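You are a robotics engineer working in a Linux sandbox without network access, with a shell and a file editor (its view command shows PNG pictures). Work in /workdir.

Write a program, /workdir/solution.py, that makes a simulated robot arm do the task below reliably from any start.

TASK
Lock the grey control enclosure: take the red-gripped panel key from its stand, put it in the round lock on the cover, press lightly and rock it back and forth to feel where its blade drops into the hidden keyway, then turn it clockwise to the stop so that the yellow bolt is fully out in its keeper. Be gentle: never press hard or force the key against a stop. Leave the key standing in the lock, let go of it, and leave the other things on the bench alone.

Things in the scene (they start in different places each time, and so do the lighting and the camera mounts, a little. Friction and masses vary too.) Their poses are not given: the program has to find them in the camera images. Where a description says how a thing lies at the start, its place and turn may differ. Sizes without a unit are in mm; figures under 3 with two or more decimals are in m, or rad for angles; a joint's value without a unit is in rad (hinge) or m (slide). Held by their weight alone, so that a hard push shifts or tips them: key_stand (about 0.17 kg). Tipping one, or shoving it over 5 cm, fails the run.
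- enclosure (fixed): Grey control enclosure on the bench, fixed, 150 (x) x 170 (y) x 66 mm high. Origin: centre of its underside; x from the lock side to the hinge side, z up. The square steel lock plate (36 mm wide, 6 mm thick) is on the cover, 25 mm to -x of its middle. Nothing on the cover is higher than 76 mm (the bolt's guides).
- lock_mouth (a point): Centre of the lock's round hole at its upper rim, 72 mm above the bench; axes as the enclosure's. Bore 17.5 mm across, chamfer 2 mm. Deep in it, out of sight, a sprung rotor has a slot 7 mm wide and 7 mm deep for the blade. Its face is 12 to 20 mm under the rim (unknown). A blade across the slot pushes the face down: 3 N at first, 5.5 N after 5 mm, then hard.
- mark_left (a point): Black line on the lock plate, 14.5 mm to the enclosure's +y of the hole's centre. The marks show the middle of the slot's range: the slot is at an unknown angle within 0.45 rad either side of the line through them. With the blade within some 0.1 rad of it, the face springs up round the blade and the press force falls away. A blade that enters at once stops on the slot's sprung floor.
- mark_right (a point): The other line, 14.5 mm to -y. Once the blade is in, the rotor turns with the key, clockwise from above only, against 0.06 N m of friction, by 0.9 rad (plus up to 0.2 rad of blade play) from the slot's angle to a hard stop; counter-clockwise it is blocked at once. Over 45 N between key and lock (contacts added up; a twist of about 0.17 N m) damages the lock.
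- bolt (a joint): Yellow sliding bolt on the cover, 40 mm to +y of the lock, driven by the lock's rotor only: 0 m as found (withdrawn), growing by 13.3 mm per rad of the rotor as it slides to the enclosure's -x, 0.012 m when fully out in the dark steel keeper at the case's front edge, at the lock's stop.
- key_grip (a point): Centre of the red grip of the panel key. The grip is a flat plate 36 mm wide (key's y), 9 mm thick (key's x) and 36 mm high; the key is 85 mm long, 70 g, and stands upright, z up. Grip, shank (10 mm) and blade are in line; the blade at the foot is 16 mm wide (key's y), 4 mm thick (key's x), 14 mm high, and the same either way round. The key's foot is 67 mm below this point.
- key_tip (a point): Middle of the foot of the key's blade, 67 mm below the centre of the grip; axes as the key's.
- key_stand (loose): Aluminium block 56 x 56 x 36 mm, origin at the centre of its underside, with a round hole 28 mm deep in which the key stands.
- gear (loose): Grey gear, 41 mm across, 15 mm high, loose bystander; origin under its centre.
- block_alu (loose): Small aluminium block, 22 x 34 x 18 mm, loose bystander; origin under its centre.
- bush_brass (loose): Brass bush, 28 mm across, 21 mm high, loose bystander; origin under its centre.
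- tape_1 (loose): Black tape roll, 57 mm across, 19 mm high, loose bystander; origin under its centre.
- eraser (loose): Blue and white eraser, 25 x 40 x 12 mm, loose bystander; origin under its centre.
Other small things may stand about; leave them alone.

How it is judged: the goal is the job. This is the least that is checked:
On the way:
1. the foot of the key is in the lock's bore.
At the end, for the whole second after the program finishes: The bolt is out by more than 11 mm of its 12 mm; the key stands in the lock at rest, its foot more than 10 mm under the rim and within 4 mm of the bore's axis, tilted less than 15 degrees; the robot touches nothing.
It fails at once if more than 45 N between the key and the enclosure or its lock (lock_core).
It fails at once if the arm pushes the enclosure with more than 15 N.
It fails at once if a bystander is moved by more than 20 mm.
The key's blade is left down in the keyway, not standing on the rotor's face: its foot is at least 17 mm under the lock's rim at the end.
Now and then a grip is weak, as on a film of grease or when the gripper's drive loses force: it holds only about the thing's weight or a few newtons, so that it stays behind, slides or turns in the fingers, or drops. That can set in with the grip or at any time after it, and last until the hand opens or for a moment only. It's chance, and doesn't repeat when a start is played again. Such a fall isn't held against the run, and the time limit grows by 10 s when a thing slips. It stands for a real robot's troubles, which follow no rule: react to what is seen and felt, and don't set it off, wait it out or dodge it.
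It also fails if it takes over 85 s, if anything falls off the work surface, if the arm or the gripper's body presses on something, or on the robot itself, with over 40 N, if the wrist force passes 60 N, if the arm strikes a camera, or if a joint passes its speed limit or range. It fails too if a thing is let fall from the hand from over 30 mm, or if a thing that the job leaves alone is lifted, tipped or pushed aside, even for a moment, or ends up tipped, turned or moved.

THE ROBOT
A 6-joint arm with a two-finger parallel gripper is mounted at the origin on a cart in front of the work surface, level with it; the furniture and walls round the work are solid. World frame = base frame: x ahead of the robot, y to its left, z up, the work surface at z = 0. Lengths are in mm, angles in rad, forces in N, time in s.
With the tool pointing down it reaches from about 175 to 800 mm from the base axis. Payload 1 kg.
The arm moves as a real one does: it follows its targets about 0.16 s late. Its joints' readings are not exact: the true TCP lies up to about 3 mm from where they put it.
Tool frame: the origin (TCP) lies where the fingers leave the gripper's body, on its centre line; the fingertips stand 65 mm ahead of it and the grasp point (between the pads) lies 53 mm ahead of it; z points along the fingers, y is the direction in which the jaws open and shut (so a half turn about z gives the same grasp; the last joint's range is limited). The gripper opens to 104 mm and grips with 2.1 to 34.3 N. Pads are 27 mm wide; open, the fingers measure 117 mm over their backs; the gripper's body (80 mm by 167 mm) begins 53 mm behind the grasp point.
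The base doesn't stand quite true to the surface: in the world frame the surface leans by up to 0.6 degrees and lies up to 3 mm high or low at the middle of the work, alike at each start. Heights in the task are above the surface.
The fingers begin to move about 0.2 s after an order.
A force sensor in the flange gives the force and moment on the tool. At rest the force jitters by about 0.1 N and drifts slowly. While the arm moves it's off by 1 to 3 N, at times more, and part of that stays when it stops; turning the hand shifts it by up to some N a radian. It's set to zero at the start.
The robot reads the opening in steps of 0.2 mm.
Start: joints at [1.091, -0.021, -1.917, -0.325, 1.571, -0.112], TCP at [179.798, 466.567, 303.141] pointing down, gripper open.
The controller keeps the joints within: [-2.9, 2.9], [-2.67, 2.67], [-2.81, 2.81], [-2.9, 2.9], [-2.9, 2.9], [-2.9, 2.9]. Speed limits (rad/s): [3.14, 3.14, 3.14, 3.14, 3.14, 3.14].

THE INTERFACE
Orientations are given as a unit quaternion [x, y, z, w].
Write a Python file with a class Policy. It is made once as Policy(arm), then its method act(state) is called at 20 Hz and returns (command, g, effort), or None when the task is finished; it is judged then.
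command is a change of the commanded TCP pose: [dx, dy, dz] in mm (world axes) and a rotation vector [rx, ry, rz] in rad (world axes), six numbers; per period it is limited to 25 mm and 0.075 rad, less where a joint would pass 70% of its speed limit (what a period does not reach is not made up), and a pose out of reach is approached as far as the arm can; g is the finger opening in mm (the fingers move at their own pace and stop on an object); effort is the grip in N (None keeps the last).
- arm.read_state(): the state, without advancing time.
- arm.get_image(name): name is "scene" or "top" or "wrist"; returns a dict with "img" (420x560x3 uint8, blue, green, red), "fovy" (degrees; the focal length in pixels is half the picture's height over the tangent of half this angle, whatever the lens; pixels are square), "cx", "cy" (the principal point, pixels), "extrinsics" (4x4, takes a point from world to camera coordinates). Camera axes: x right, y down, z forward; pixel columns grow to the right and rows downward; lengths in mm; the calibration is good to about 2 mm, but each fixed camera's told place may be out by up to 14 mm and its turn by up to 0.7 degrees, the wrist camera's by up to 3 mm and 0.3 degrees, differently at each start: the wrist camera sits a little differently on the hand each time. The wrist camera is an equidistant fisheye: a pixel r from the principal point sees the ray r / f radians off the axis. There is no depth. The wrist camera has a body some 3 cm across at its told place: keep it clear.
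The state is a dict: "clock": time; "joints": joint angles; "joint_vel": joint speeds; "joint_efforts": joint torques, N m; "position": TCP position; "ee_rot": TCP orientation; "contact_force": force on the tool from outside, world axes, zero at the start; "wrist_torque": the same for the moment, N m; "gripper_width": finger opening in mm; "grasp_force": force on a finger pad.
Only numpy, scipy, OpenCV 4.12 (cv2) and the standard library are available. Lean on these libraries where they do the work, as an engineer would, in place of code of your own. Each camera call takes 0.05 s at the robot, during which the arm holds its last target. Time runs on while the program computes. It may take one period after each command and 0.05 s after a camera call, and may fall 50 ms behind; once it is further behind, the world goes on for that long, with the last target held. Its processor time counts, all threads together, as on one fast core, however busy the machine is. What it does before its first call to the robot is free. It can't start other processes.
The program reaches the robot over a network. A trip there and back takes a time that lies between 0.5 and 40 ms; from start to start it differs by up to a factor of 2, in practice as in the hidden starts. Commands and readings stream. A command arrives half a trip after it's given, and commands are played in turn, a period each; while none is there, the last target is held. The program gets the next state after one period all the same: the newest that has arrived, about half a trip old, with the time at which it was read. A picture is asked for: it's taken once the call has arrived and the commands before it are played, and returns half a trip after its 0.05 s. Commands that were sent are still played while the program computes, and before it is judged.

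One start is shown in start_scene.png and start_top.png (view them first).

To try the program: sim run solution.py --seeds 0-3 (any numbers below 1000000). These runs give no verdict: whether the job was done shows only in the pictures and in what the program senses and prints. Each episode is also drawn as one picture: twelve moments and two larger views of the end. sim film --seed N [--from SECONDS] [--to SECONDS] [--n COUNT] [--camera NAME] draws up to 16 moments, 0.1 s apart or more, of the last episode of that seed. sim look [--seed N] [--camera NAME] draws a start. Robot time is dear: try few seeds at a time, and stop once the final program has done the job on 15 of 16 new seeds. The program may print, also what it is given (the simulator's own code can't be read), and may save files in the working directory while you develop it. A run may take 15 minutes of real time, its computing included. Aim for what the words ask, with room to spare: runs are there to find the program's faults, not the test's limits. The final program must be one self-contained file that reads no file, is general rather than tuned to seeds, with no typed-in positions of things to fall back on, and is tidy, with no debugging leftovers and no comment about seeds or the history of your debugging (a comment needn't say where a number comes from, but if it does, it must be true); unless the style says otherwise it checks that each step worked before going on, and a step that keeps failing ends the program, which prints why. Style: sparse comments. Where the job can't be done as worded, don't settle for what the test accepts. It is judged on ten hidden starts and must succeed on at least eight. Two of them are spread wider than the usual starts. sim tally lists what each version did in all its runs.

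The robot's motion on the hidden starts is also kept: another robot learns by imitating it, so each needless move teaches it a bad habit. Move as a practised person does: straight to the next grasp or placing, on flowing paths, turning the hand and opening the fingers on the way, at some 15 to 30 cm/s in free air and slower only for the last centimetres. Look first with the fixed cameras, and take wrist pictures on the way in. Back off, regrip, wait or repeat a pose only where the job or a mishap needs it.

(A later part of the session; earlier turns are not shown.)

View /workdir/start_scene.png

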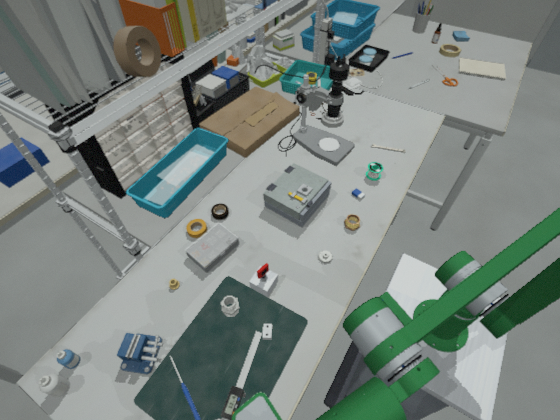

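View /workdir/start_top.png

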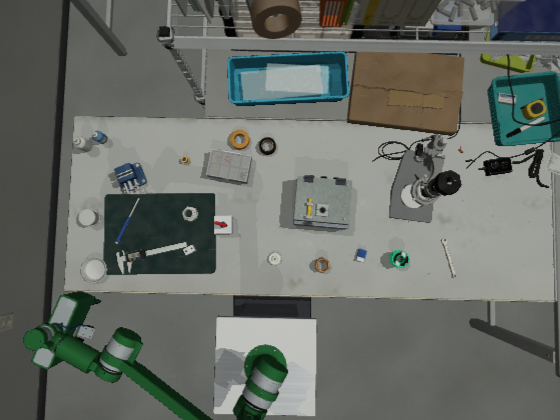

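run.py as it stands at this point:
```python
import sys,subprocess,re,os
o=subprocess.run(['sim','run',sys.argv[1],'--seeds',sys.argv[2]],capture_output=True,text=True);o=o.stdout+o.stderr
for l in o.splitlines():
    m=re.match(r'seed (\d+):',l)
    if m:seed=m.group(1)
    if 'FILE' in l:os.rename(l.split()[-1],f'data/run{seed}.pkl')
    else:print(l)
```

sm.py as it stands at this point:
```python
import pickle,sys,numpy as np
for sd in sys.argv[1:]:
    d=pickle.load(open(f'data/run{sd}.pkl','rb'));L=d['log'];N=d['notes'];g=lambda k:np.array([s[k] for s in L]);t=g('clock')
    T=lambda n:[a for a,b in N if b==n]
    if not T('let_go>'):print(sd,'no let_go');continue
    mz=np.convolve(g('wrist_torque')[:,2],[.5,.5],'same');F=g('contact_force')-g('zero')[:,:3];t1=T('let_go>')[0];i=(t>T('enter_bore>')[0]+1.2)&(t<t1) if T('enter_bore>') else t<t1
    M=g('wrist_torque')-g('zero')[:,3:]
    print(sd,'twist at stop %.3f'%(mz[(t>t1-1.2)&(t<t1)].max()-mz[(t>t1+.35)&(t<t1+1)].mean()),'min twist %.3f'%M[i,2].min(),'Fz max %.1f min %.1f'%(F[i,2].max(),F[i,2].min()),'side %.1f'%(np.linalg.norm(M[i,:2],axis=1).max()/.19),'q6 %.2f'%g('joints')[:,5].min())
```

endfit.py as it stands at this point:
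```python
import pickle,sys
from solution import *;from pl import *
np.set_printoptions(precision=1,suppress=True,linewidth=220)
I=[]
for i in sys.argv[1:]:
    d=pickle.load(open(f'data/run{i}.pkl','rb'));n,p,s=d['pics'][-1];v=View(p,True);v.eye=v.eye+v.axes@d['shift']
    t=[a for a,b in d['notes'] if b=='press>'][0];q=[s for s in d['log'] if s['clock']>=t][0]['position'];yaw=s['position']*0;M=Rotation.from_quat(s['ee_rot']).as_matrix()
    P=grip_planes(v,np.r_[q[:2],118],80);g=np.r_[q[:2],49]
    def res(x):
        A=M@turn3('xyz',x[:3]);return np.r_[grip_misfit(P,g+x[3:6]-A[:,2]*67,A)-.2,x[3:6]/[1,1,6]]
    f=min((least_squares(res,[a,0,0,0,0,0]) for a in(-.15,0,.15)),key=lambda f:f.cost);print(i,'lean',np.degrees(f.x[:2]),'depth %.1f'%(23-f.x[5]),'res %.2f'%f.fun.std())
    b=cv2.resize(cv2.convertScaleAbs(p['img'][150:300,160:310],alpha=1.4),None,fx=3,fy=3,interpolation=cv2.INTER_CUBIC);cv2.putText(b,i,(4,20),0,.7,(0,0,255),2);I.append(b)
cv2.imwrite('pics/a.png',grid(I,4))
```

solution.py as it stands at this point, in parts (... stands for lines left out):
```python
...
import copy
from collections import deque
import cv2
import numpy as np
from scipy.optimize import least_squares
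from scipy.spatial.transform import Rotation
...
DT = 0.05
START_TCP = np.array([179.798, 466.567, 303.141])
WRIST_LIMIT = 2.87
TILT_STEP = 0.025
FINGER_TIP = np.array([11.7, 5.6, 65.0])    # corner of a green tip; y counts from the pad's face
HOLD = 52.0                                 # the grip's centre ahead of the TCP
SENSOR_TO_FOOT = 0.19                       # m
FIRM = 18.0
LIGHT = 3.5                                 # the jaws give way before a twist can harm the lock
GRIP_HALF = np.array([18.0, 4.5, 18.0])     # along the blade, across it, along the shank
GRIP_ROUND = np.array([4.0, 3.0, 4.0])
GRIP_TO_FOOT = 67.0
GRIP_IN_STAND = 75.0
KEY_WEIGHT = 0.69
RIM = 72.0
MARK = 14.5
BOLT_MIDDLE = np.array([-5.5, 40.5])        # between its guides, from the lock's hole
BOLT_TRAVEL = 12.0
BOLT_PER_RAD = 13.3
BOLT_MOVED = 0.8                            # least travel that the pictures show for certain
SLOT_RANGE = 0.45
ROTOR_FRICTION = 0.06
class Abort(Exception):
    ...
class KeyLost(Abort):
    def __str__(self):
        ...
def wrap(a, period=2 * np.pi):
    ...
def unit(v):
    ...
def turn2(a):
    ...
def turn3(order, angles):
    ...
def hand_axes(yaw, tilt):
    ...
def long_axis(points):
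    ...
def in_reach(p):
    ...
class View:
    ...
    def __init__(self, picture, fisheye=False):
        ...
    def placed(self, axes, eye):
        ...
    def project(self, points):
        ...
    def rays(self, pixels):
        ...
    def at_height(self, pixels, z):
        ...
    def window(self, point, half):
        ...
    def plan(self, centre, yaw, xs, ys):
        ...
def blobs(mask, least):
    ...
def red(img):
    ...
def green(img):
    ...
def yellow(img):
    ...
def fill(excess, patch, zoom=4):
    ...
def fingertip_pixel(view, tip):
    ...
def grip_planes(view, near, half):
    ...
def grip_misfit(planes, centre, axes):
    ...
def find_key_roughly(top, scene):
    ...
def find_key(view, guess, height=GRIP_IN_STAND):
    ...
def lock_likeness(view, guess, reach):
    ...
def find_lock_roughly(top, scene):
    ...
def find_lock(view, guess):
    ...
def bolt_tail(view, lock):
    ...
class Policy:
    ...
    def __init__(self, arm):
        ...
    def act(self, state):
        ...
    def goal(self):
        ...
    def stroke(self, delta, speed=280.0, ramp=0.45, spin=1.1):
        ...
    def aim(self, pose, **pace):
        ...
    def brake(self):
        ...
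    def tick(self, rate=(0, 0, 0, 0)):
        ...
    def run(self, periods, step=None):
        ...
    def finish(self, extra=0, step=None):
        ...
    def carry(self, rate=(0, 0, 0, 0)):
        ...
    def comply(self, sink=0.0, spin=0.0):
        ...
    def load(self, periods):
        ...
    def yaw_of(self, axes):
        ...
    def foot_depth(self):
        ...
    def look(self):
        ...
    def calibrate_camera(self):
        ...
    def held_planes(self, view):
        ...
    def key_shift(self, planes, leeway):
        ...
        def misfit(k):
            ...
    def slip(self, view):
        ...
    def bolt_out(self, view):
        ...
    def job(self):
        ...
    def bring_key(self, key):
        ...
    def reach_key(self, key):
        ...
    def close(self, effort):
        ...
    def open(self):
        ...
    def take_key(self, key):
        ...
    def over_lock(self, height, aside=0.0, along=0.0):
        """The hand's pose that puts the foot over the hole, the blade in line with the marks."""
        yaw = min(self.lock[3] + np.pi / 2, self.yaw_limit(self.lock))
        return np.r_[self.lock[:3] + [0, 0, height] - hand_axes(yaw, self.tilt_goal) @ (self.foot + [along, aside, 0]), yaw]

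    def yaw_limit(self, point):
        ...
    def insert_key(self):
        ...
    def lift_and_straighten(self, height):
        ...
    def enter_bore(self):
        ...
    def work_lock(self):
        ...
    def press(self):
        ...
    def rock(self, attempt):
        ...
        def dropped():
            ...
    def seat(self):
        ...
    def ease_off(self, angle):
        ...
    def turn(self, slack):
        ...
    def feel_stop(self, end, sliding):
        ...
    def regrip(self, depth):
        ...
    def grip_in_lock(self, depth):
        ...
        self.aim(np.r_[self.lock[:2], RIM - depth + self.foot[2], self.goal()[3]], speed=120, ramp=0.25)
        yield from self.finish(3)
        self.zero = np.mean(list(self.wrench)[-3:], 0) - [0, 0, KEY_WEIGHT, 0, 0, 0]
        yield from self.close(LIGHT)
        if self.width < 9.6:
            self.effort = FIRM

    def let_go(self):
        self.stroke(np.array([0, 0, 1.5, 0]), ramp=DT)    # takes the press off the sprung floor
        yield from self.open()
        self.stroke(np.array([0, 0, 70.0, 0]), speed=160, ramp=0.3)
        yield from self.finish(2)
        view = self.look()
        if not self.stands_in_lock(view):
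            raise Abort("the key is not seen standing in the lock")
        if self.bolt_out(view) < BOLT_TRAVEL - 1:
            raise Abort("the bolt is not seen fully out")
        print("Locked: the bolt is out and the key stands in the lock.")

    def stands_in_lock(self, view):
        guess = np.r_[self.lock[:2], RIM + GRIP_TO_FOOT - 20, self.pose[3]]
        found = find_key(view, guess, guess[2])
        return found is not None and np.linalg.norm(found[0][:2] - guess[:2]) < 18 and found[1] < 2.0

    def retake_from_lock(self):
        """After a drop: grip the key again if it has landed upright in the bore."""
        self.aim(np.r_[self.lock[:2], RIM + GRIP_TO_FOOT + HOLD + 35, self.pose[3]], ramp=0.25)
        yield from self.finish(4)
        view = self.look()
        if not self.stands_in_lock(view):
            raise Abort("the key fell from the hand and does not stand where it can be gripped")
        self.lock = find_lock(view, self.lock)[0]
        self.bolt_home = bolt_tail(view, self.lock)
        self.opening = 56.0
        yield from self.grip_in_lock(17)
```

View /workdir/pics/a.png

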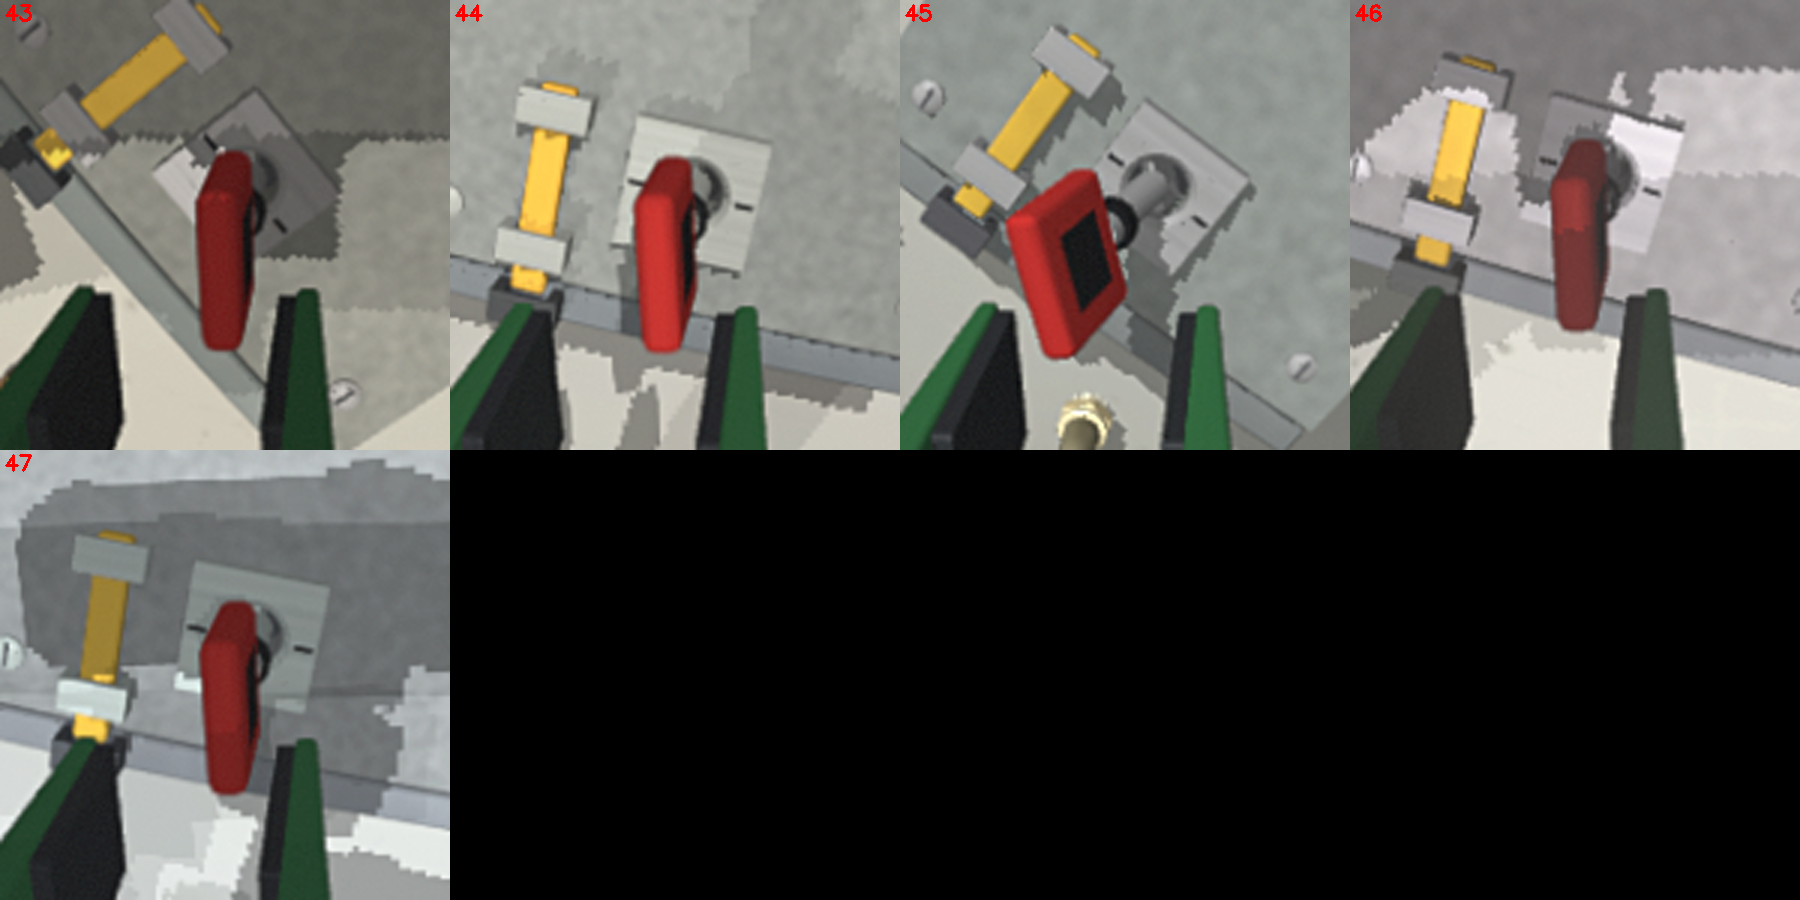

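```bash
cd /workdir && sed -n 320,452p solution.py
```

```bash
cd /workdir && python3 - <<'E'
import pickle,numpy as np
from scipy.spatial.transform import Rotation as R
np.set_printoptions(precision=2,suppress=True,linewidth=200)
for sd in (45,44,47):
    d=pickle.load(open(f'data/run{sd}.pkl','rb'));L=d['log'];N=d['notes']
    t1=[a for a,b in N if b=='let_go>'][0];t0=[a for a,b in N if b=='press>'][0]
    p0=[s for s in L if s['clock']>=t0][0]['position']
    print(sd,[(round(a,1),b) for a,b in N if b and a>t0-2])
    for s in L[::4]:
        if s['clock']>t0:
            A=R.from_quat(s['ee_rot']).as_matrix()
            print('%.2f'%s['clock'],(np.array(s['position'])-p0)@A,(s['contact_force']-s['zero'][:3])@A,(s['wrist_torque']-s['zero'][3:])@A,s['gripper_width'],round(s['grasp_force'],1))
E
```

```text

    def act(self, state):
        self.state = state
        self.tcp = np.asarray(state["position"])
        self.axes = Rotation.from_quat(state["ee_rot"]).as_matrix()
        self.width = state["gripper_width"]
        self.wrench.append(np.r_[state["contact_force"], state["wrist_torque"]])
        try:
            return next(self.script, None)
        except Abort as why:
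            print("Stopped:", why)
            return None

    # Motion: the commanded (x, y, z, yaw) is a sum of overlapping smooth strokes.

    def goal(self):
        return self.pose + sum((sum(s) for s in self.strokes), np.zeros(4))

    def stroke(self, delta, speed=280.0, ramp=0.45, spin=1.1):
        cruise = max(np.linalg.norm(delta[:3]) / speed, abs(delta[3]) / spin, ramp)
        shares = np.convolve(np.ones(round(cruise / DT)), np.hanning(round(ramp / DT) + 2)[1:-1])
        self.strokes.append(deque(np.outer(shares / shares.sum(), delta)))

    def aim(self, pose, **pace):
        self.stroke(pose - self.goal(), **pace)

    def brake(self):
        step = sum((s[0] for s in self.strokes), np.zeros(4))
        self.strokes = [deque(np.outer([0.7, 0.4, 0.15], step))]

    def tick(self, rate=(0, 0, 0, 0)):
        step = DT * np.array(rate, float) + sum((s.popleft() for s in self.strokes), np.zeros(4))
        self.strokes = [s for s in self.strokes if s]
        before = hand_axes(self.pose[3], self.tilt)
        self.pose = self.pose + step
        self.tilt += np.clip(self.tilt_goal - self.tilt, -TILT_STEP, TILT_STEP)
        swing = Rotation.from_matrix(hand_axes(self.pose[3], self.tilt) @ before.T).as_rotvec()
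        yield np.r_[step[:3], swing], self.opening, self.effort

    def run(self, periods, step=None):
        for _ in range(periods):
            yield from (step or self.tick)()

    def finish(self, extra=0, step=None):
        tilting = int(np.ceil(abs(self.tilt_goal - self.tilt) / TILT_STEP))
        yield from self.run(max([tilting, *map(len, self.strokes)]) + extra, step)

    def carry(self, rate=(0, 0, 0, 0)):
        if self.width < 6:
            raise KeyLost
        yield from self.tick(rate)

    def comply(self, sink=0.0, spin=0.0):
        """One period in the lock, giving way to any side load on the key's foot."""
        moment = self.load(2)[3:5]
        side = np.array([-moment[1], moment[0]]) / SENSOR_TO_FOOT
        size = np.linalg.norm(side) + 1e-9
        give = side / size * np.clip(0.4 * (size - 0.6), 0, 3)
        self.spin += np.clip(spin - self.spin, -0.15, 0.15)
        yield from self.carry((*give, -sink, self.spin))

    # Sensing

    def load(self, periods):
        return np.mean(list(self.wrench)[-periods:], 0) - self.zero

    def yaw_of(self, axes):
        return self.pose[3] + wrap(np.arctan2(axes[1, 0], axes[0, 0]) - self.pose[3])

    def foot_depth(self):
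        return RIM - (self.tcp + self.axes @ self.foot)[2]

    def look(self):
        view = View(self.arm.get_image("wrist"), fisheye=True)
        return view.placed(view.axes, view.eye + view.axes @ self.camera_shift)

    def calibrate_camera(self):
        """Find where the wrist camera really sits from how it sees the open fingertips."""
        view = self.look()
        view = view.placed(self.axes.T @ view.axes, (view.eye - self.tcp) @ self.axes)
        tips = (FINGER_TIP + [0, self.width / 2, 0]) * [[1, 1, 1], [1, -1, 1]]
        seen = np.array([fingertip_pixel(view, tip) for tip in tips])
        shift = least_squares(lambda s: np.r_[np.ravel(view.project(tips - s) - seen) / 0.4, s / 2],
                              np.zeros(3), method="lm").x
        self.camera_shift = shift @ view.axes
        self.mount = view.axes, view.eye + shift

    def held_planes(self, view):
        """The part of the held grip's silhouette that no finger hides, in the tool frame."""
        planes = grip_planes(view.placed(*self.mount), np.array([0, 0, HOLD]), 90)
        if planes is None:
            raise KeyLost
        return planes[21:46]

    def key_shift(self, planes, leeway):
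        """Shift of the foot along the tool's x and z, and the pitch, since the key was gripped.

        leeway: how much the grip's x, y, z and pitch are expected to change."""
        centre = self.gripped_foot - [0, 0, GRIP_TO_FOOT]
        before = grip_misfit(self.gripped_planes, centre, np.eye(3))

        def misfit(k):
            now = grip_misfit(planes, centre + k[:3], turn3("y", k[3]))
            return np.r_[(now - before) / 0.1, k / leeway]

        x, _, z, pitch = least_squares(misfit, np.zeros(4), method="lm", x_scale=[1, 1, 1, 0.03]).x
        return x + GRIP_TO_FOOT * np.sin(pitch), z + GRIP_TO_FOOT * (np.cos(pitch) - 1), pitch

    def slip(self, view):
        """How far the key has slid in the fingers; self.foot and self.pitch follow it."""
        x, z, self.pitch = self.key_shift(self.held_planes(view), [6, 0.08, 50, 0.2])
        self.foot = self.gripped_foot + [x if abs(x) > 2 else 0, 0, z]
        return z

    def bolt_out(self, view):
        return self.bolt_home - bolt_tail(view, self.lock)

    # The job

    def job(self):
        self.pose = np.r_[START_TCP, np.arctan2(self.axes[1, 0], self.axes[0, 0])]
        top, scene = View(self.arm.get_image("top")), View(self.arm.get_image("scene"))
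        self.calibrate_camera()
        rough, self.lock = find_key_roughly(top, scene), find_lock_roughly(top, scene)
        along_marks = self.lock[3] + np.pi / 2
        rough[3] = along_marks + wrap(rough[3] - along_marks, np.pi)
        if rough[3] > self.yaw_limit(rough) - 0.15:
            rough[3] -= np.pi
        key = yield from self.reach_key(rough)
        self.lock[:2] += key[:2] - rough[:2]    # both share the top camera's error
        yield from self.bring_key(key)
        yield from self.work_lock()
        yield from self.let_go()
```

```text
45 [(8.6, 'enter_bore>'), (10.4, 'press>'), (11.7, 'press>'), (11.7, 'rock>'), (13.3, 'seat>'), (13.3, 'turn>'), (14.4, 'feel_stop>'), (16.7, 'let_go>')]
10.58 [0.   0.02 1.64] [-0.45  1.22  0.11] [0.01 0.06 0.  ] 8.904 18.0
10.78 [-0.03  0.01  3.5 ] [0.11 0.54 0.08] [ 0.    0.04 -0.  ] 8.904 18.0
10.98 [-0.04  0.07  5.36] [-0.72  0.65 -0.8 ] [ 0.13  0.04 -0.  ] 8.904 18.0
11.18 [-0.06 -0.11  7.64] [ 0.22 -0.05 -0.7 ] [0.13 0.03 0.02] 8.904 18.0
11.38 [-0.07 -0.12  9.64] [ 0.13 -0.15 -0.53] [0.18 0.05 0.  ] 8.904 18.0
11.58 [-0.08 -0.12 11.62] [-0.19 -0.45 -0.55] [ 0.2   0.03 -0.01] 8.904 18.0
11.84 [ 0.36 -0.05 13.36] [-0.42 -2.31 -3.73] [ 0.64 -0.04 -0.01] 8.904 18.0
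12.04 [ 0.1  -0.13 13.73] [-0.21 -1.46 -3.63] [ 0.57 -0.06 -0.01] 8.904 18.0
12.24 [ 0.02 -0.2  13.81] [-0.   -0.94 -4.27] [ 0.5  -0.05 -0.07] 8.904 18.0
12.44 [-0.03 -0.15 13.76] [-0.79 -1.13 -2.88] [ 0.35 -0.05 -0.09] 8.904 18.0
12.64 [-0.05 -0.09 13.69] [-0.52 -0.63 -3.89] [ 0.24 -0.05 -0.09] 8.904 18.0
12.84 [-0.09 -0.01 13.62] [-0.17  0.33 -3.67] [ 0.16 -0.06 -0.07] 8.904 18.0
13.04 [-0.14  0.09 13.55] [-0.9   1.05 -3.88] [ 0.1  -0.02 -0.1 ] 8.904 18.0
13.24 [-0.18  0.19 13.48] [-1.6   0.52 -3.86] [ 0.03  0.02 -0.1 ] 8.904 18.0
13.56 [-0.44  0.49 13.44] [-0.63  2.1  -3.62] [-0.1   0.06 -0.07] 8.904 3.5
13.76 [-1.89  0.51 13.9 ] [-0.7   1.22 -0.91] [-0.2   0.04 -0.09] 9.116000000000001 3.5
13.96 [-1.96  0.49 13.84] [-0.09  2.85 -0.42] [-0.21  0.06 -0.08] 9.116000000000001 3.5
14.16 [-1.95  0.61 13.84] [-0.54  1.7  -0.26] [-0.22  0.05 -0.11] 9.116000000000001 3.5
14.36 [-1.8   0.39 13.49] [-1.46  2.9  -0.55] [-0.2   0.02 -0.09] 9.328 3.5
14.56 [-1.35 -0.2  13.21] [-1.05  2.7  -0.52] [-0.23 -0.   -0.08] 9.328 3.5
14.76 [-1.13 -0.5  13.13] [-1.09  2.38 -0.38] [-0.21 -0.01 -0.1 ] 9.54 3.5
14.96 [-0.9  -0.43 12.86] [-1.06  2.67 -0.29] [-0.23 -0.01 -0.07] 9.54 3.5
15.16 [-0.75 -0.31 12.64] [-1.07  2.58 -0.14] [-0.23 -0.02 -0.11] 9.54 3.5
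15.36 [-0.69 -0.24 12.54] [-0.77  2.62 -0.6 ] [-0.2  -0.   -0.07] 9.54 3.5
15.56 [-0.66 -0.21 12.49] [-1.29  3.32 -1.01] [-0.18  0.   -0.08] 9.54 3.5
15.76 [-0.64 -0.18 12.46] [-0.49  3.12 -0.52] [-0.21  0.01 -0.07] 9.328 3.5
15.96 [-0.62 -0.17 12.43] [-0.91  2.78 -0.72] [-0.2   0.01 -0.09] 9.328 3.5
16.16 [-0.59 -0.14 12.4 ] [-0.46  2.55 -0.86] [-0.2   0.   -0.08] 9.54 3.5
16.36 [-0.57 -0.13 12.36] [-0.39  2.9  -1.08] [-0.17  0.01 -0.11] 9.752 3.5
16.56 [-0.6  -0.01 12.34] [-0.43  2.76 -0.42] [-0.18  0.02 -0.1 ] 9.964 3.5
16.82 [-0.66  0.12 12.29] [-1.21  2.46  0.14] [-0.24  0.01 -0.04] 9.328 3.5
17.02 [-0.34 -0.53 12.1 ] [-0.77  2.32 -0.79] [ 0.02 -0.   -0.02] 13.992 0.0
17.23 [-0.79 -0.12 11.14] [-0.53  1.77 -0.59] [ 0.    0.04 -0.03] 27.772000000000002 0.0
17.43 [-0.6  -0.26 -2.21] [ 0.02  0.62 -0.35] [-0.01  0.01 -0.02] 27.984 0.0
17.62 [ -0.13  -0.01 -30.71] [-0.41  0.97  0.33] [ 0.    0.   -0.01] 27.984 0.0
17.82 [  0.1    0.18 -53.98] [0.04 1.86 0.43] [-0.01 -0.   -0.01] 27.984 0.0
44 [(10.0, 'enter_bore>'), (11.7, 'press>'), (12.8, 'regrip>'), (14.2, 'press>'), (14.4, 'rock>'), (15.0, 'seat>'), (15.6, 'turn>'), (18.1, 'feel_stop>'), (19.5, 'let_go>')]
11.90 [ 0.25 -0.01  1.28] [-0.69  0.94 -0.25] [ 0.01  0.01 -0.01] 8.904 18.0
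12.10 [0.56 0.   2.96] [-0.49  0.73  0.06] [-0.01  0.   -0.01] 8.904 18.0
12.30 [ 0.93 -0.01  4.93] [-0.79  0.55  0.34] [-0.    0.   -0.03] 8.904 18.0
12.50 [ 1.31 -0.    6.88] [-0.36  0.48  0.74] [-0.01 -0.01 -0.02] 8.904 18.0
12.70 [ 1.68 -0.    8.84] [-0.66  0.75  0.15] [ 0.01 -0.02 -0.01] 8.904 18.0
12.95 [1.67 0.56 9.81] [-1.18  0.16 -2.82] [ 0.12 -0.08 -0.02] 8.904 18.0
13.15 [ 2.3   0.09 11.5 ] [-0.86  0.89 -1.09] [ 0.02 -0.01 -0.01] 15.052 0.0
13.35 [ 3.92 -0.54 13.45] [-1.25  0.74 -0.57] [ 0.02 -0.04 -0.03] 27.772000000000002 0.0
13.55 [-0.33 -0.76 15.76] [-1.23  0.4  -0.54] [ 0.01 -0.06 -0.02] 27.984 0.0
13.75 [-10.67  -0.99  16.11] [-1.36 -0.25 -0.7 ] [ 0.01 -0.14 -0.04] 27.984 0.0
13.95 [-11.76  -0.33  15.07] [ 0.9  -0.18 -1.21] [ 0.02  0.02 -0.01] 27.984 0.0
14.15 [-12.08  -0.01  14.59] [ 0.9  -0.02 -0.63] [0.05 0.05 0.01] 8.904 3.5
14.35 [-12.14   0.03  14.65] [ 1.19 -0.42 -1.85] [0.18 0.09 0.01] 8.904 18.0
14.55 [-12.08   0.3   15.37] [ 1.11 -2.53 -3.62] [0.66 0.16 0.01] 8.904 18.0
14.75 [-11.83   0.6   15.57] [ 1.23 -2.57 -4.09] [0.68 0.15 0.02] 8.904 18.0
14.95 [-11.84   1.15  16.06] [ 0.78 -0.08 -0.78] [0.11 0.03 0.01] 8.904 18.0
15.15 [-12.08   1.75  16.85] [ 0.55  0.71 -0.52] [0.04 0.01 0.  ] 8.904 18.0
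15.35 [-12.     2.3   18.07] [ 0.97  0.94 -0.37] [-0.    0.08 -0.01] 8.904 18.0
15.55 [-11.83   2.89  19.22] [ 1.56  0.38 -2.39] [0.19 0.07 0.03] 8.904 18.0
15.81 [-11.59   3.79  19.62] [ 0.35 -0.48 -3.12] [ 0.18  0.06 -0.01] 8.904 3.5
16.01 [-11.23   4.74  19.75] [ 0.8   0.67 -2.79] [ 0.13  0.07 -0.01] 8.904 3.5
16.21 [-10.72   5.79  19.79] [ 0.41  1.22 -2.79] [ 0.07  0.04 -0.05] 8.904 3.5
16.41 [-10.1    6.83  19.79] [ 0.95  0.78 -2.74] [ 0.09  0.03 -0.06] 8.904 3.5
16.61 [-9.37  7.81 19.79] [ 1.16  1.16 -1.93] [ 0.07  0.02 -0.05] 8.904 3.5
16.81 [-8.55  8.71 19.79] [ 1.52  1.36 -3.08] [ 0.08  0.03 -0.05] 8.904 3.5
17.06 [-7.46  9.67 19.79] [ 1.29  1.17 -2.98] [ 0.09 -0.01 -0.04] 8.904 3.5
17.26 [-6.63 10.26 19.79] [ 0.39  0.67 -2.14] [ 0.08 -0.02 -0.05] 8.904 3.5
17.46 [-5.61 10.87 19.79] [ 1.54  0.97 -3.18] [ 0.07 -0.02 -0.04] 8.904 3.5
17.66 [-4.51 11.37 19.8 ] [ 0.66  1.13 -3.16] [ 0.09 -0.02 -0.03] 8.904 3.5
17.86 [-3.66 11.68 19.8 ] [ 1.37  0.9  -2.95] [ 0.06 -0.01 -0.02] 8.904 3.5
18.06 [-3.23 11.78 19.86] [ 2.42  1.19 -2.94] [-0.01  0.11 -0.  ] 8.904 3.5
18.26 [-3.09 11.81 19.79] [ 2.26  1.57 -2.39] [-0.03  0.19 -0.02] 8.904 3.5
18.46 [-2.99 11.85 19.6 ] [ 2.68  0.81 -2.14] [-0.02  0.22 -0.01] 8.904 3.5
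18.66 [-2.84 11.88 19.44] [ 2.49  1.01 -2.38] [-0.    0.2  -0.02] 9.116000000000001 3.5
18.86 [-2.69 11.91 19.38] [ 2.78  1.26 -2.6 ] [-0.01  0.19 -0.03] 9.116000000000001 3.5
19.06 [-2.55 11.93 19.39] [ 2.26  1.26 -2.15] [-0.02  0.15 -0.04] 9.116000000000001 3.5
19.26 [-2.41 11.97 19.4 ] [ 1.6   1.1  -2.39] [-0.01  0.14 -0.06] 9.328 3.5
19.46 [-2.85 11.97 19.42] [ 1.6   0.7  -2.11] [0.   0.06 0.02] 8.904 3.5
19.72 [-3.79 12.05 19.28] [ 2.04  1.42 -1.23] [0.01 0.18 0.04] 8.904 3.5
19.92 [-4.14 12.25 19.17] [ 2.22  1.44 -0.34] [0.03 0.03 0.07] 27.348000000000003 0.0
20.12 [-4.27 12.12 10.29] [1.48 1.27 0.11] [0.01 0.02 0.04] 27.984 0.0
20.32 [ -3.38  12.15 -17.71] [0.77 1.22 0.96] [-0.01  0.02  0.03] 27.984 0.0
20.52 [ -2.97  12.26 -44.42] [ 2.13  0.32 -1.05] [-0.01  0.01  0.04] 27.984 0.0
47 [(8.7, 'enter_bore>'), (10.4, 'press>'), (13.0, 'press>'), (13.0, 'rock>'), (14.9, 'seat>'), (15.2, 'turn>'), (15.6, 'regrip>'), (16.9, 'seat>'), (17.4, 'turn>'), (19.4, 'feel_stop>'), (20.6, 'let_go>')]
10.57 [ 0.04 -0.02  1.33] [-0.32 -0.02 -0.49] [ 0.01 -0.04  0.  ] 8.904 18.0
10.78 [0.63 0.35 2.47] [-0.01  0.14 -0.98] [ 0.   -0.01 -0.  ] 10.176 0.0
10.97 [0.45 0.17 4.73] [ 0.29  0.26 -0.94] [0.   0.02 0.01] 10.6 0.0
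11.18 [0.34 0.07 6.9 ] [-0.09 -0.13 -0.58] [-0.01 -0.    0.01] 10.6 0.0
11.38 [0.28 0.04 8.96] [-0.22 -0.14 -0.67] [ 0.01 -0.02  0.01] 10.6 0.0
11.57 [ 0.26  0.03 10.98] [ 0.41 -0.37 -0.95] [ 0.    0.02 -0.01] 10.6 0.0
11.78 [ 0.25  0.03 12.97] [-0.32  0.2  -0.72] [ 0.01 -0.    0.01] 10.6 0.0
11.97 [ 0.25  0.04 14.96] [ 0.23 -0.42 -1.13] [ 0.04  0.01 -0.02] 10.6 0.0
12.18 [ 0.24  0.03 16.97] [ 0.6  -0.5  -0.87] [ 0.01  0.03 -0.02] 10.6 0.1
12.38 [ 0.24  0.02 18.99] [ 0.33 -0.16 -1.71] [-0.    0.03 -0.  ] 10.6 0.0
12.57 [ 0.25  0.01 21.02] [-0.41 -0.47 -1.45] [ 0.04 -0.02  0.  ] 10.6 0.0
12.78 [ 0.28  0.08 22.89] [ 0.38 -0.52 -2.29] [ 0.02  0.06 -0.02] 10.6 0.3
12.97 [ 0.25  0.05 24.92] [-0.17 -0.17 -1.86] [0.04 0.03 0.04] 10.6 1.0
13.24 [ 0.26  0.1  26.69] [-0.35 -0.97 -1.56] [0.13 0.03 0.05] 10.6 1.5
13.44 [ 0.25 -0.01 27.07] [-0.4  -0.84 -1.19] [0.06 0.   0.02] 10.6 0.7
13.64 [ 0.08 -0.12 27.31] [-1.29 -0.05 -1.64] [ 0.02 -0.03  0.01] 10.6 0.1
13.84 [-0.19 -0.12 27.34] [-0.36 -1.11 -1.2 ] [ 0.07 -0.03 -0.02] 10.6 0.3
14.04 [-0.21 -0.14 27.39] [-0.05 -0.61 -1.41] [ 0.06 -0.01 -0.02] 10.6 0.5
14.24 [-0.22 -0.13 27.39] [-1.03 -0.46 -1.18] [ 0.08 -0.06 -0.  ] 10.6 0.5
14.44 [-0.23 -0.11 27.4 ] [-0.86 -0.41 -1.69] [ 0.09 -0.04 -0.02] 10.6 0.5
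14.64 [-0.23 -0.1  27.39] [-0.67 -0.62 -1.18] [ 0.12 -0.07 -0.01] 10.6 0.6
14.90 [-0.21 -0.08 27.37] [-0.32 -1.07 -1.13] [ 0.11 -0.08 -0.04] 10.6 0.8
15.16 [-0.06 -0.08 27.35] [-1.58 -2.   -1.66] [ 0.18 -0.25 -0.08] 10.6 2.3
15.42 [ 0.03  0.11 27.74] [-2.8  -1.41 -3.44] [ 0.23 -0.44 -0.06] 10.6 2.9
15.68 [ 0.24 -0.16 27.9 ] [-1.04 -0.71 -3.13] [ 0.06 -0.09 -0.  ] 10.6 1.0
15.88 [ 0.03 -0.86 27.32] [-1.04 -0.74 -0.95] [ 0.03 -0.02  0.02] 15.264 0.0
16.07 [-0.06 -1.06 26.03] [-0.34 -0.84 -0.93] [ 0.03 -0.01  0.  ] 27.772000000000002 0.0
16.27 [-0.02 -0.73 21.71] [-0.71 -0.98 -0.49] [ 0.05 -0.03  0.01] 27.984 0.0
16.48 [ 0.21 -0.22 16.66] [-0.49 -1.13 -1.02] [ 0.02 -0.02 -0.01] 27.984 0.0
16.68 [ 0.25 -0.26 15.99] [-0.    0.29 -0.11] [ 0.    0.03 -0.  ] 27.984 0.0
16.88 [ 0.54 -0.46 15.89] [ 0.13  0.   -0.35] [ 0.11 -0.02 -0.06] 9.54 3.4
17.07 [ 0.69 -0.6  15.9 ] [-0.71 -0.51 -0.22] [ 0.12 -0.09 -0.05] 8.904 17.9
17.27 [ 0.89 -0.48 15.92] [-2.36 -2.78 -1.36] [ 0.68 -0.42 -0.07] 8.904 17.9
17.54 [ 1.01  0.02 17.34] [-0.81 -1.84 -2.47] [ 0.34 -0.19 -0.07] 9.328 3.5
17.74 [ 0.99 -0.13 17.54] [-1.19 -1.34 -3.31] [ 0.25 -0.16 -0.08] 9.328 3.5
17.94 [ 0.85 -0.23 17.66] [-1.11 -1.4  -3.13] [ 0.2  -0.17 -0.05] 9.116000000000001 3.5
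18.14 [ 0.77 -0.28 17.68] [-0.61 -0.52 -2.95] [ 0.14 -0.15 -0.05] 9.116000000000001 3.5
18.34 [ 0.71 -0.31 17.67] [-1.59 -1.41 -3.16] [ 0.18 -0.19 -0.04] 9.116000000000001 3.5
18.54 [ 0.6  -0.39 17.75] [-1.06 -2.1  -3.15] [ 0.16 -0.18 -0.07] 9.116000000000001 3.5
18.80 [ 0.52 -0.51 17.81] [-1.21 -0.7  -2.81] [ 0.12 -0.2  -0.07] 9.116000000000001 3.5
19.00 [ 0.45 -0.52 17.84] [-1.46 -1.37 -3.35] [ 0.11 -0.2  -0.06] 9.116000000000001 3.5
19.20 [ 0.34 -0.55 17.87] [-1.59 -0.78 -3.32] [ 0.1  -0.13 -0.04] 9.116000000000001 3.5
19.40 [ 0.05 -0.67 17.48] [-0.91 -0.98 -2.31] [ 0.01  0.09 -0.03] 8.904 3.5
19.60 [-0.28 -0.71 17.48] [ 0.13 -1.19 -2.82] [ 0.01  0.18 -0.05] 8.904 3.5
19.80 [-0.49 -0.71 17.64] [ 0.71 -0.96 -2.74] [ 0.02  0.26 -0.07] 8.904 3.5
20.00 [-0.57 -0.71 17.72] [ 0.9  -1.1  -2.39] [ 0.03  0.24 -0.05] 8.904 3.5
20.20 [-0.6  -0.7  17.76] [ 0.7  -1.11 -2.8 ] [ 0.01  0.26 -0.06] 9.116000000000001 3.5
20.40 [-0.62 -0.72 17.78] [ 0.62 -0.73 -2.82] [ 0.01  0.26 -0.08] 9.116000000000001 3.5
20.66 [-0.7  -0.71 17.92] [ 0.49  0.03 -2.94] [-0.06  0.11 -0.02] 8.904 3.5
20.86 [-1.45 -1.25 18.63] [-0.82 -1.09 -0.14] [ 0.06 -0.03  0.03] 13.568 0.0
21.06 [-1.45 -1.46 18.19] [-0.6  -0.93 -0.58] [ 0.04 -0.    0.02] 27.772000000000002 0.0
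21.26 [-1.17 -1.11  4.22] [-1.23 -0.47  0.76] [ 0.03 -0.01  0.02] 27.984 0.0
21.46 [ -0.54  -0.91 -24.9 ] [-1.74 -0.67 -0.46] [ 0.03 -0.01  0.03] 27.984 0.0
21.66 [ -0.19  -0.79 -48.32] [-1.   -1.09 -0.92] [ 0.08 -0.04  0.01] 27.984 0.0
```

```bash
cd /workdir && cp solution.py sol_v3.py && python3 - <<'E'
import pickle,glob,re
from solution import *
np.set_printoptions(precision=1,suppress=True,linewidth=220)
for f in sorted(glob.glob('data/run*.pkl'),key=lambda f:int(re.findall(r'\d+',f)[0])):
    d=pickle.load(open(f,'rb'))
    if not any(b=='let_go>' for a,b in d['notes']) or not any(b=='press>' for a,b in d['notes']):continue
    n,p,s=d['pics'][-1];v=View(p,True);v.eye=v.eye+v.axes@d['shift']
    t=[a for a,b in d['notes'] if b=='let_go>'][0];q=[s for s in d['log'] if s['clock']>=t][0]['position'];M=Rotation.from_quat(s['ee_rot']).as_matrix()
    g=np.r_[q[:2],119,np.arctan2(M[1,0],M[0,0])];k,m=find_key(v,g,119)
    print(f,(k[:3]-g[:3])@M,'%.2f %.2f'%(k[3]-g[3],m), 'rise %.0f'%(s['position'][2]-q[2]))
E
```

```text
data/run5.pkl [0.9 0.2 4.9] -0.01 0.42 rise 68
data/run6.pkl [-0.5 -1.   1.9] -0.00 0.21 rise 68
data/run7.pkl [ 1.4 -0.1  4.7] -0.01 0.42 rise 67
data/run8.pkl [-0.1  0.3  3.9] -0.01 0.33 rise 68
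data/run9.pkl [ 0.4 -0.2  1.9] -0.01 0.21 rise 69
data/run10.pkl [0.6 0.1 3.2] 0.00 0.28 rise 68
data/run11.pkl [-0.   0.2  3. ] -0.02 0.26 rise 68
data/run12.pkl [ 0.  -0.4  2.4] -0.01 0.22 rise 69
data/run13.pkl [0.8 0.3 1.8] -0.00 0.19 rise 68
data/run14.pkl [0.5 0.  3.4] -0.01 0.31 rise 69
data/run15.pkl [-0.5 -0.2  3.2] -0.01 0.28 rise 68
data/run16.pkl [0.9 0.4 4.1] -0.01 0.37 rise 68
data/run17.pkl [ 0.8 -1.2  1.6] -0.01 0.20 rise 68
data/run18.pkl [-0.1 -0.6  1.4] 0.01 0.18 rise 68
data/run19.pkl [ 0.6 -0.3  2.6] -0.00 0.25 rise 69
data/run20.pkl [1.  0.2 3.2] 0.01 0.29 rise 68
data/run21.pkl [0.1 0.  2.6] -0.01 0.25 rise 68
data/run22.pkl [-0.2  0.3  1.5] -0.00 0.16 rise 69
data/run23.pkl [-0.3 -0.5  1.1] -0.01 0.17 rise 69
data/run24.pkl [0.1 0.2 4.7] 0.00 0.41 rise 69
data/run25.pkl [ 0.5 -0.1  0.3] 0.00 0.13 rise 68
data/run30.pkl [-1.4 -0.   3.4] -0.00 0.31 rise 69
data/run31.pkl [0.8 0.  3.3] -0.01 0.33 rise 69
data/run32.pkl [0.3 0.1 3.8] 0.02 0.33 rise 70
data/run33.pkl [-0.6 -0.4  3.8] -0.00 0.33 rise 68
data/run34.pkl [-0.1  0.1  1.7] -0.01 0.22 rise 69
data/run35.pkl [-0.3  0.1  0.8] -0.01 0.13 rise 69
data/run37.pkl [-0.7 -0.3  1.1] 0.00 0.14 rise 69
data/run38.pkl [ 1.8 10.3 10.6] 0.35 1.18 rise 69
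data/run43.pkl [-0.4  0.4  1.3] -0.01 0.13 rise 69
data/run44.pkl [ 0.4 -0.9  2.9] -0.00 0.33 rise 69
data/run45.pkl [  0.2 -14.   -8.1] 0.18 2.21 rise 69
data/run46.pkl [1.1 0.1 2.4] 0.00 0.27 rise 68
data/run47.pkl [-0.2  0.3  4.6] 0.01 0.41 rise 68
data/run1002.pkl [-0.2 -0.2  1. ] -0.01 0.13 rise 69
data/run1007.pkl [ 0.1 -0.3  3. ] 0.04 0.30 rise 69
```

```bash
cd /workdir && python3 - <<'E'
s=open('solution.py').read()
a=s.index("    def let_go(self):");b=s.index("    def retake_from_lock")
s=s[:a]+'''    def let_go(self):
        for attempt in range(4):
            if attempt:
                print("The key leans in the lock; setting it upright.")
                self.opening = 60.0
                yield from self.grip_in_lock(21)
                self.effort = LIGHT
                yield from self.run(10, self.comply)
            elif self.load(3)[2] > 1.5:
                self.stroke(np.array([0, 0, 1.5, 0]), ramp=DT)    # takes the press off the sprung floor
            yield from self.open()
            self.stroke(np.array([0, 0, 70.0, 0]), speed=160, ramp=0.3)
            yield from self.finish(2)
            view = self.look()
            if self.lean_in_lock(view) < 6:
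                break
        else:
            raise Abort("the key does not stay upright in the lock")
        if self.bolt_out(view) < BOLT_TRAVEL - 1:
            raise Abort("the bolt is not seen fully out")
        print("Locked: the bolt is out and the key stands in the lock.")

    def lean_in_lock(self, view):
        """How far the grip of the released key is off the lock's axis."""
        guess = np.r_[self.lock[:2], RIM + GRIP_TO_FOOT - 20, self.pose[3]]
        key, misfit = find_key(view, guess, guess[2]) or (guess, np.inf)
        lean = np.linalg.norm(key[:2] - guess[:2])
        if lean > 25 or misfit > 3.5:
            raise Abort("the key is neither in the hand nor seen standing in the lock")
        return lean

'''+s[b:]
s=s.replace('''        if not self.stands_in_lock(view):
            raise Abort("the key fell from the hand and does not stand where it can be gripped")
''','''        self.lean_in_lock(view)
''').replace('''        self.opening = 56.0
        yield from self.grip_in_lock(17)''','''        self.opening = 60.0
        yield from self.grip_in_lock(17)''')
s=s.replace('''        return np.r_[self.lock[:3] + [0, 0, height] - hand_axes(yaw, self.tilt_goal) @ (self.foot + [along, aside, 0]), yaw]
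''','''        foot = hand_axes(yaw, self.tilt_goal) @ (self.foot + [along, aside, 0])
        return np.r_[self.lock[:3] + [0, 0, height] - foot, yaw]
''')
s=s.replace('''        view = self.look()
        self.lean_in_lock(view)
''','''        view = self.look()
        print(f"The key stands in the lock, its grip {self.lean_in_lock(view):.0f} mm off the axis.")
''')
open('solution.py','w').write(s)
E
cat >> inj.py <<'E'
if MODE == 'topple':
    def _open(s):
        yield from _Base.open(s)
        if any(n == 'let_go>' for t, n in s.notes) and not getattr(s, 'kicked', 0):
            s.kicked = 1
            d = np.r_[s.axes[:, 1] * 13 * SIGN, 0]
            s.stroke(d, ramp=.3); yield from s.finish(2); s.stroke(-d, ramp=.3); yield from s.finish(2)
    Policy.open = _open
E
(cat solution.py dbg.py; echo "MODE='topple';SIGN=1"; cat inj.py) > inj_t.py; python3 run.py inj_t.py 48 | tail -22
(cat solution.py dbg.py; echo "MODE='topple';SIGN=-1"; cat inj.py) > inj_t.py; python3 run.py inj_t.py 45 | tail -22; python3 sm.py 45 48; python3 endfit.py 45 48
```

```text
    8.93 press> 6.895 -0.002
    10.24  press = True
    10.24  enter_bore = True
    10.24 press> 18.744 -0.002
    10.24  press = True
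    10.24 rock> 18.744 -0.002
    11.89  bolt_out 3.983 yaw -0.501 stop -1.104
    11.89  rock = True
    11.89 seat> 20.966 -0.501
    11.89 turn> 20.966 -0.501
    11.89  bolt_out 4.239 yaw -0.523 stop -1.107
    13.30 feel_stop> 20.51 -1.046
    14.90  bolt_out 12.198 yaw -1.11 stop -1.095
    14.90  turn = 12.198
    14.90 let_go> 19.371 -1.11
         find_key (array([ 482.  , -201.94,  118.34,    1.07]), np.float64(0.7508291581315909)) eye [ 543.74 -164.78  323.87]
    The key leans in the lock; setting it upright.
         find_key (array([ 468.53, -191.45,  118.8 ,    0.66]), np.float64(0.11247483248896632)) eye [ 544.39 -164.13  319.81]
    20.46  bolt_out 12.413 yaw -1.063 stop -1.032
    Locked: the bolt is out and the key stands in the lock.
seed 48 drawn, picture: /workdir/pics/film_80_48.png
1 run
    9.44  enter_bore = True
    9.44 press> 13.093 -0.002
    9.44  press = True
    9.44 rock> 13.093 -0.002
    11.10  bolt_out 0.31 yaw -0.504 stop -1.383
    11.36  bolt_out 0.366 yaw -0.571 stop -1.446
    12.93  rock = True
    12.93 seat> 16.619 0.033
    13.68 turn> 19.625 0.099
    13.68  bolt_out 0.071 yaw 0.099 stop -0.798
    15.23  bolt_out 6.939 yaw -0.541 stop -0.922
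    16.10 feel_stop> 20.413 -0.856
    17.80  bolt_out 12.265 yaw -0.93 stop -0.91
    17.80  turn = 12.265
    17.80 let_go> 19.881 -0.934
         find_key (array([425.65, -43.87, 126.95,   0.63]), np.float64(2.178690855659223)) eye [513.05 -44.44 323.03]
    The key leans in the lock; setting it upright.
         find_key (array([431.06, -58.13, 118.19,   0.47]), np.float64(0.1396600095417677)) eye [513.59 -43.29 319.25]
    23.38  bolt_out 12.285 yaw -0.883 stop -0.862
    Locked: the bolt is out and the key stands in the lock.
seed 45 drawn, picture: /workdir/pics/film_81_45.png
1 run
45 twist at stop 0.130 min twist -0.024 Fz max 4.4 min -0.9 side 1.8 q6 -1.72
48 twist at stop 0.104 min twist -0.019 Fz max 4.1 min -0.5 side 1.7 q6 -2.23
45 lean [-0.8 -0.3] depth 19.5 res 0.13
48 lean [-0.5 -0.1] depth 18.7 res 0.14
```

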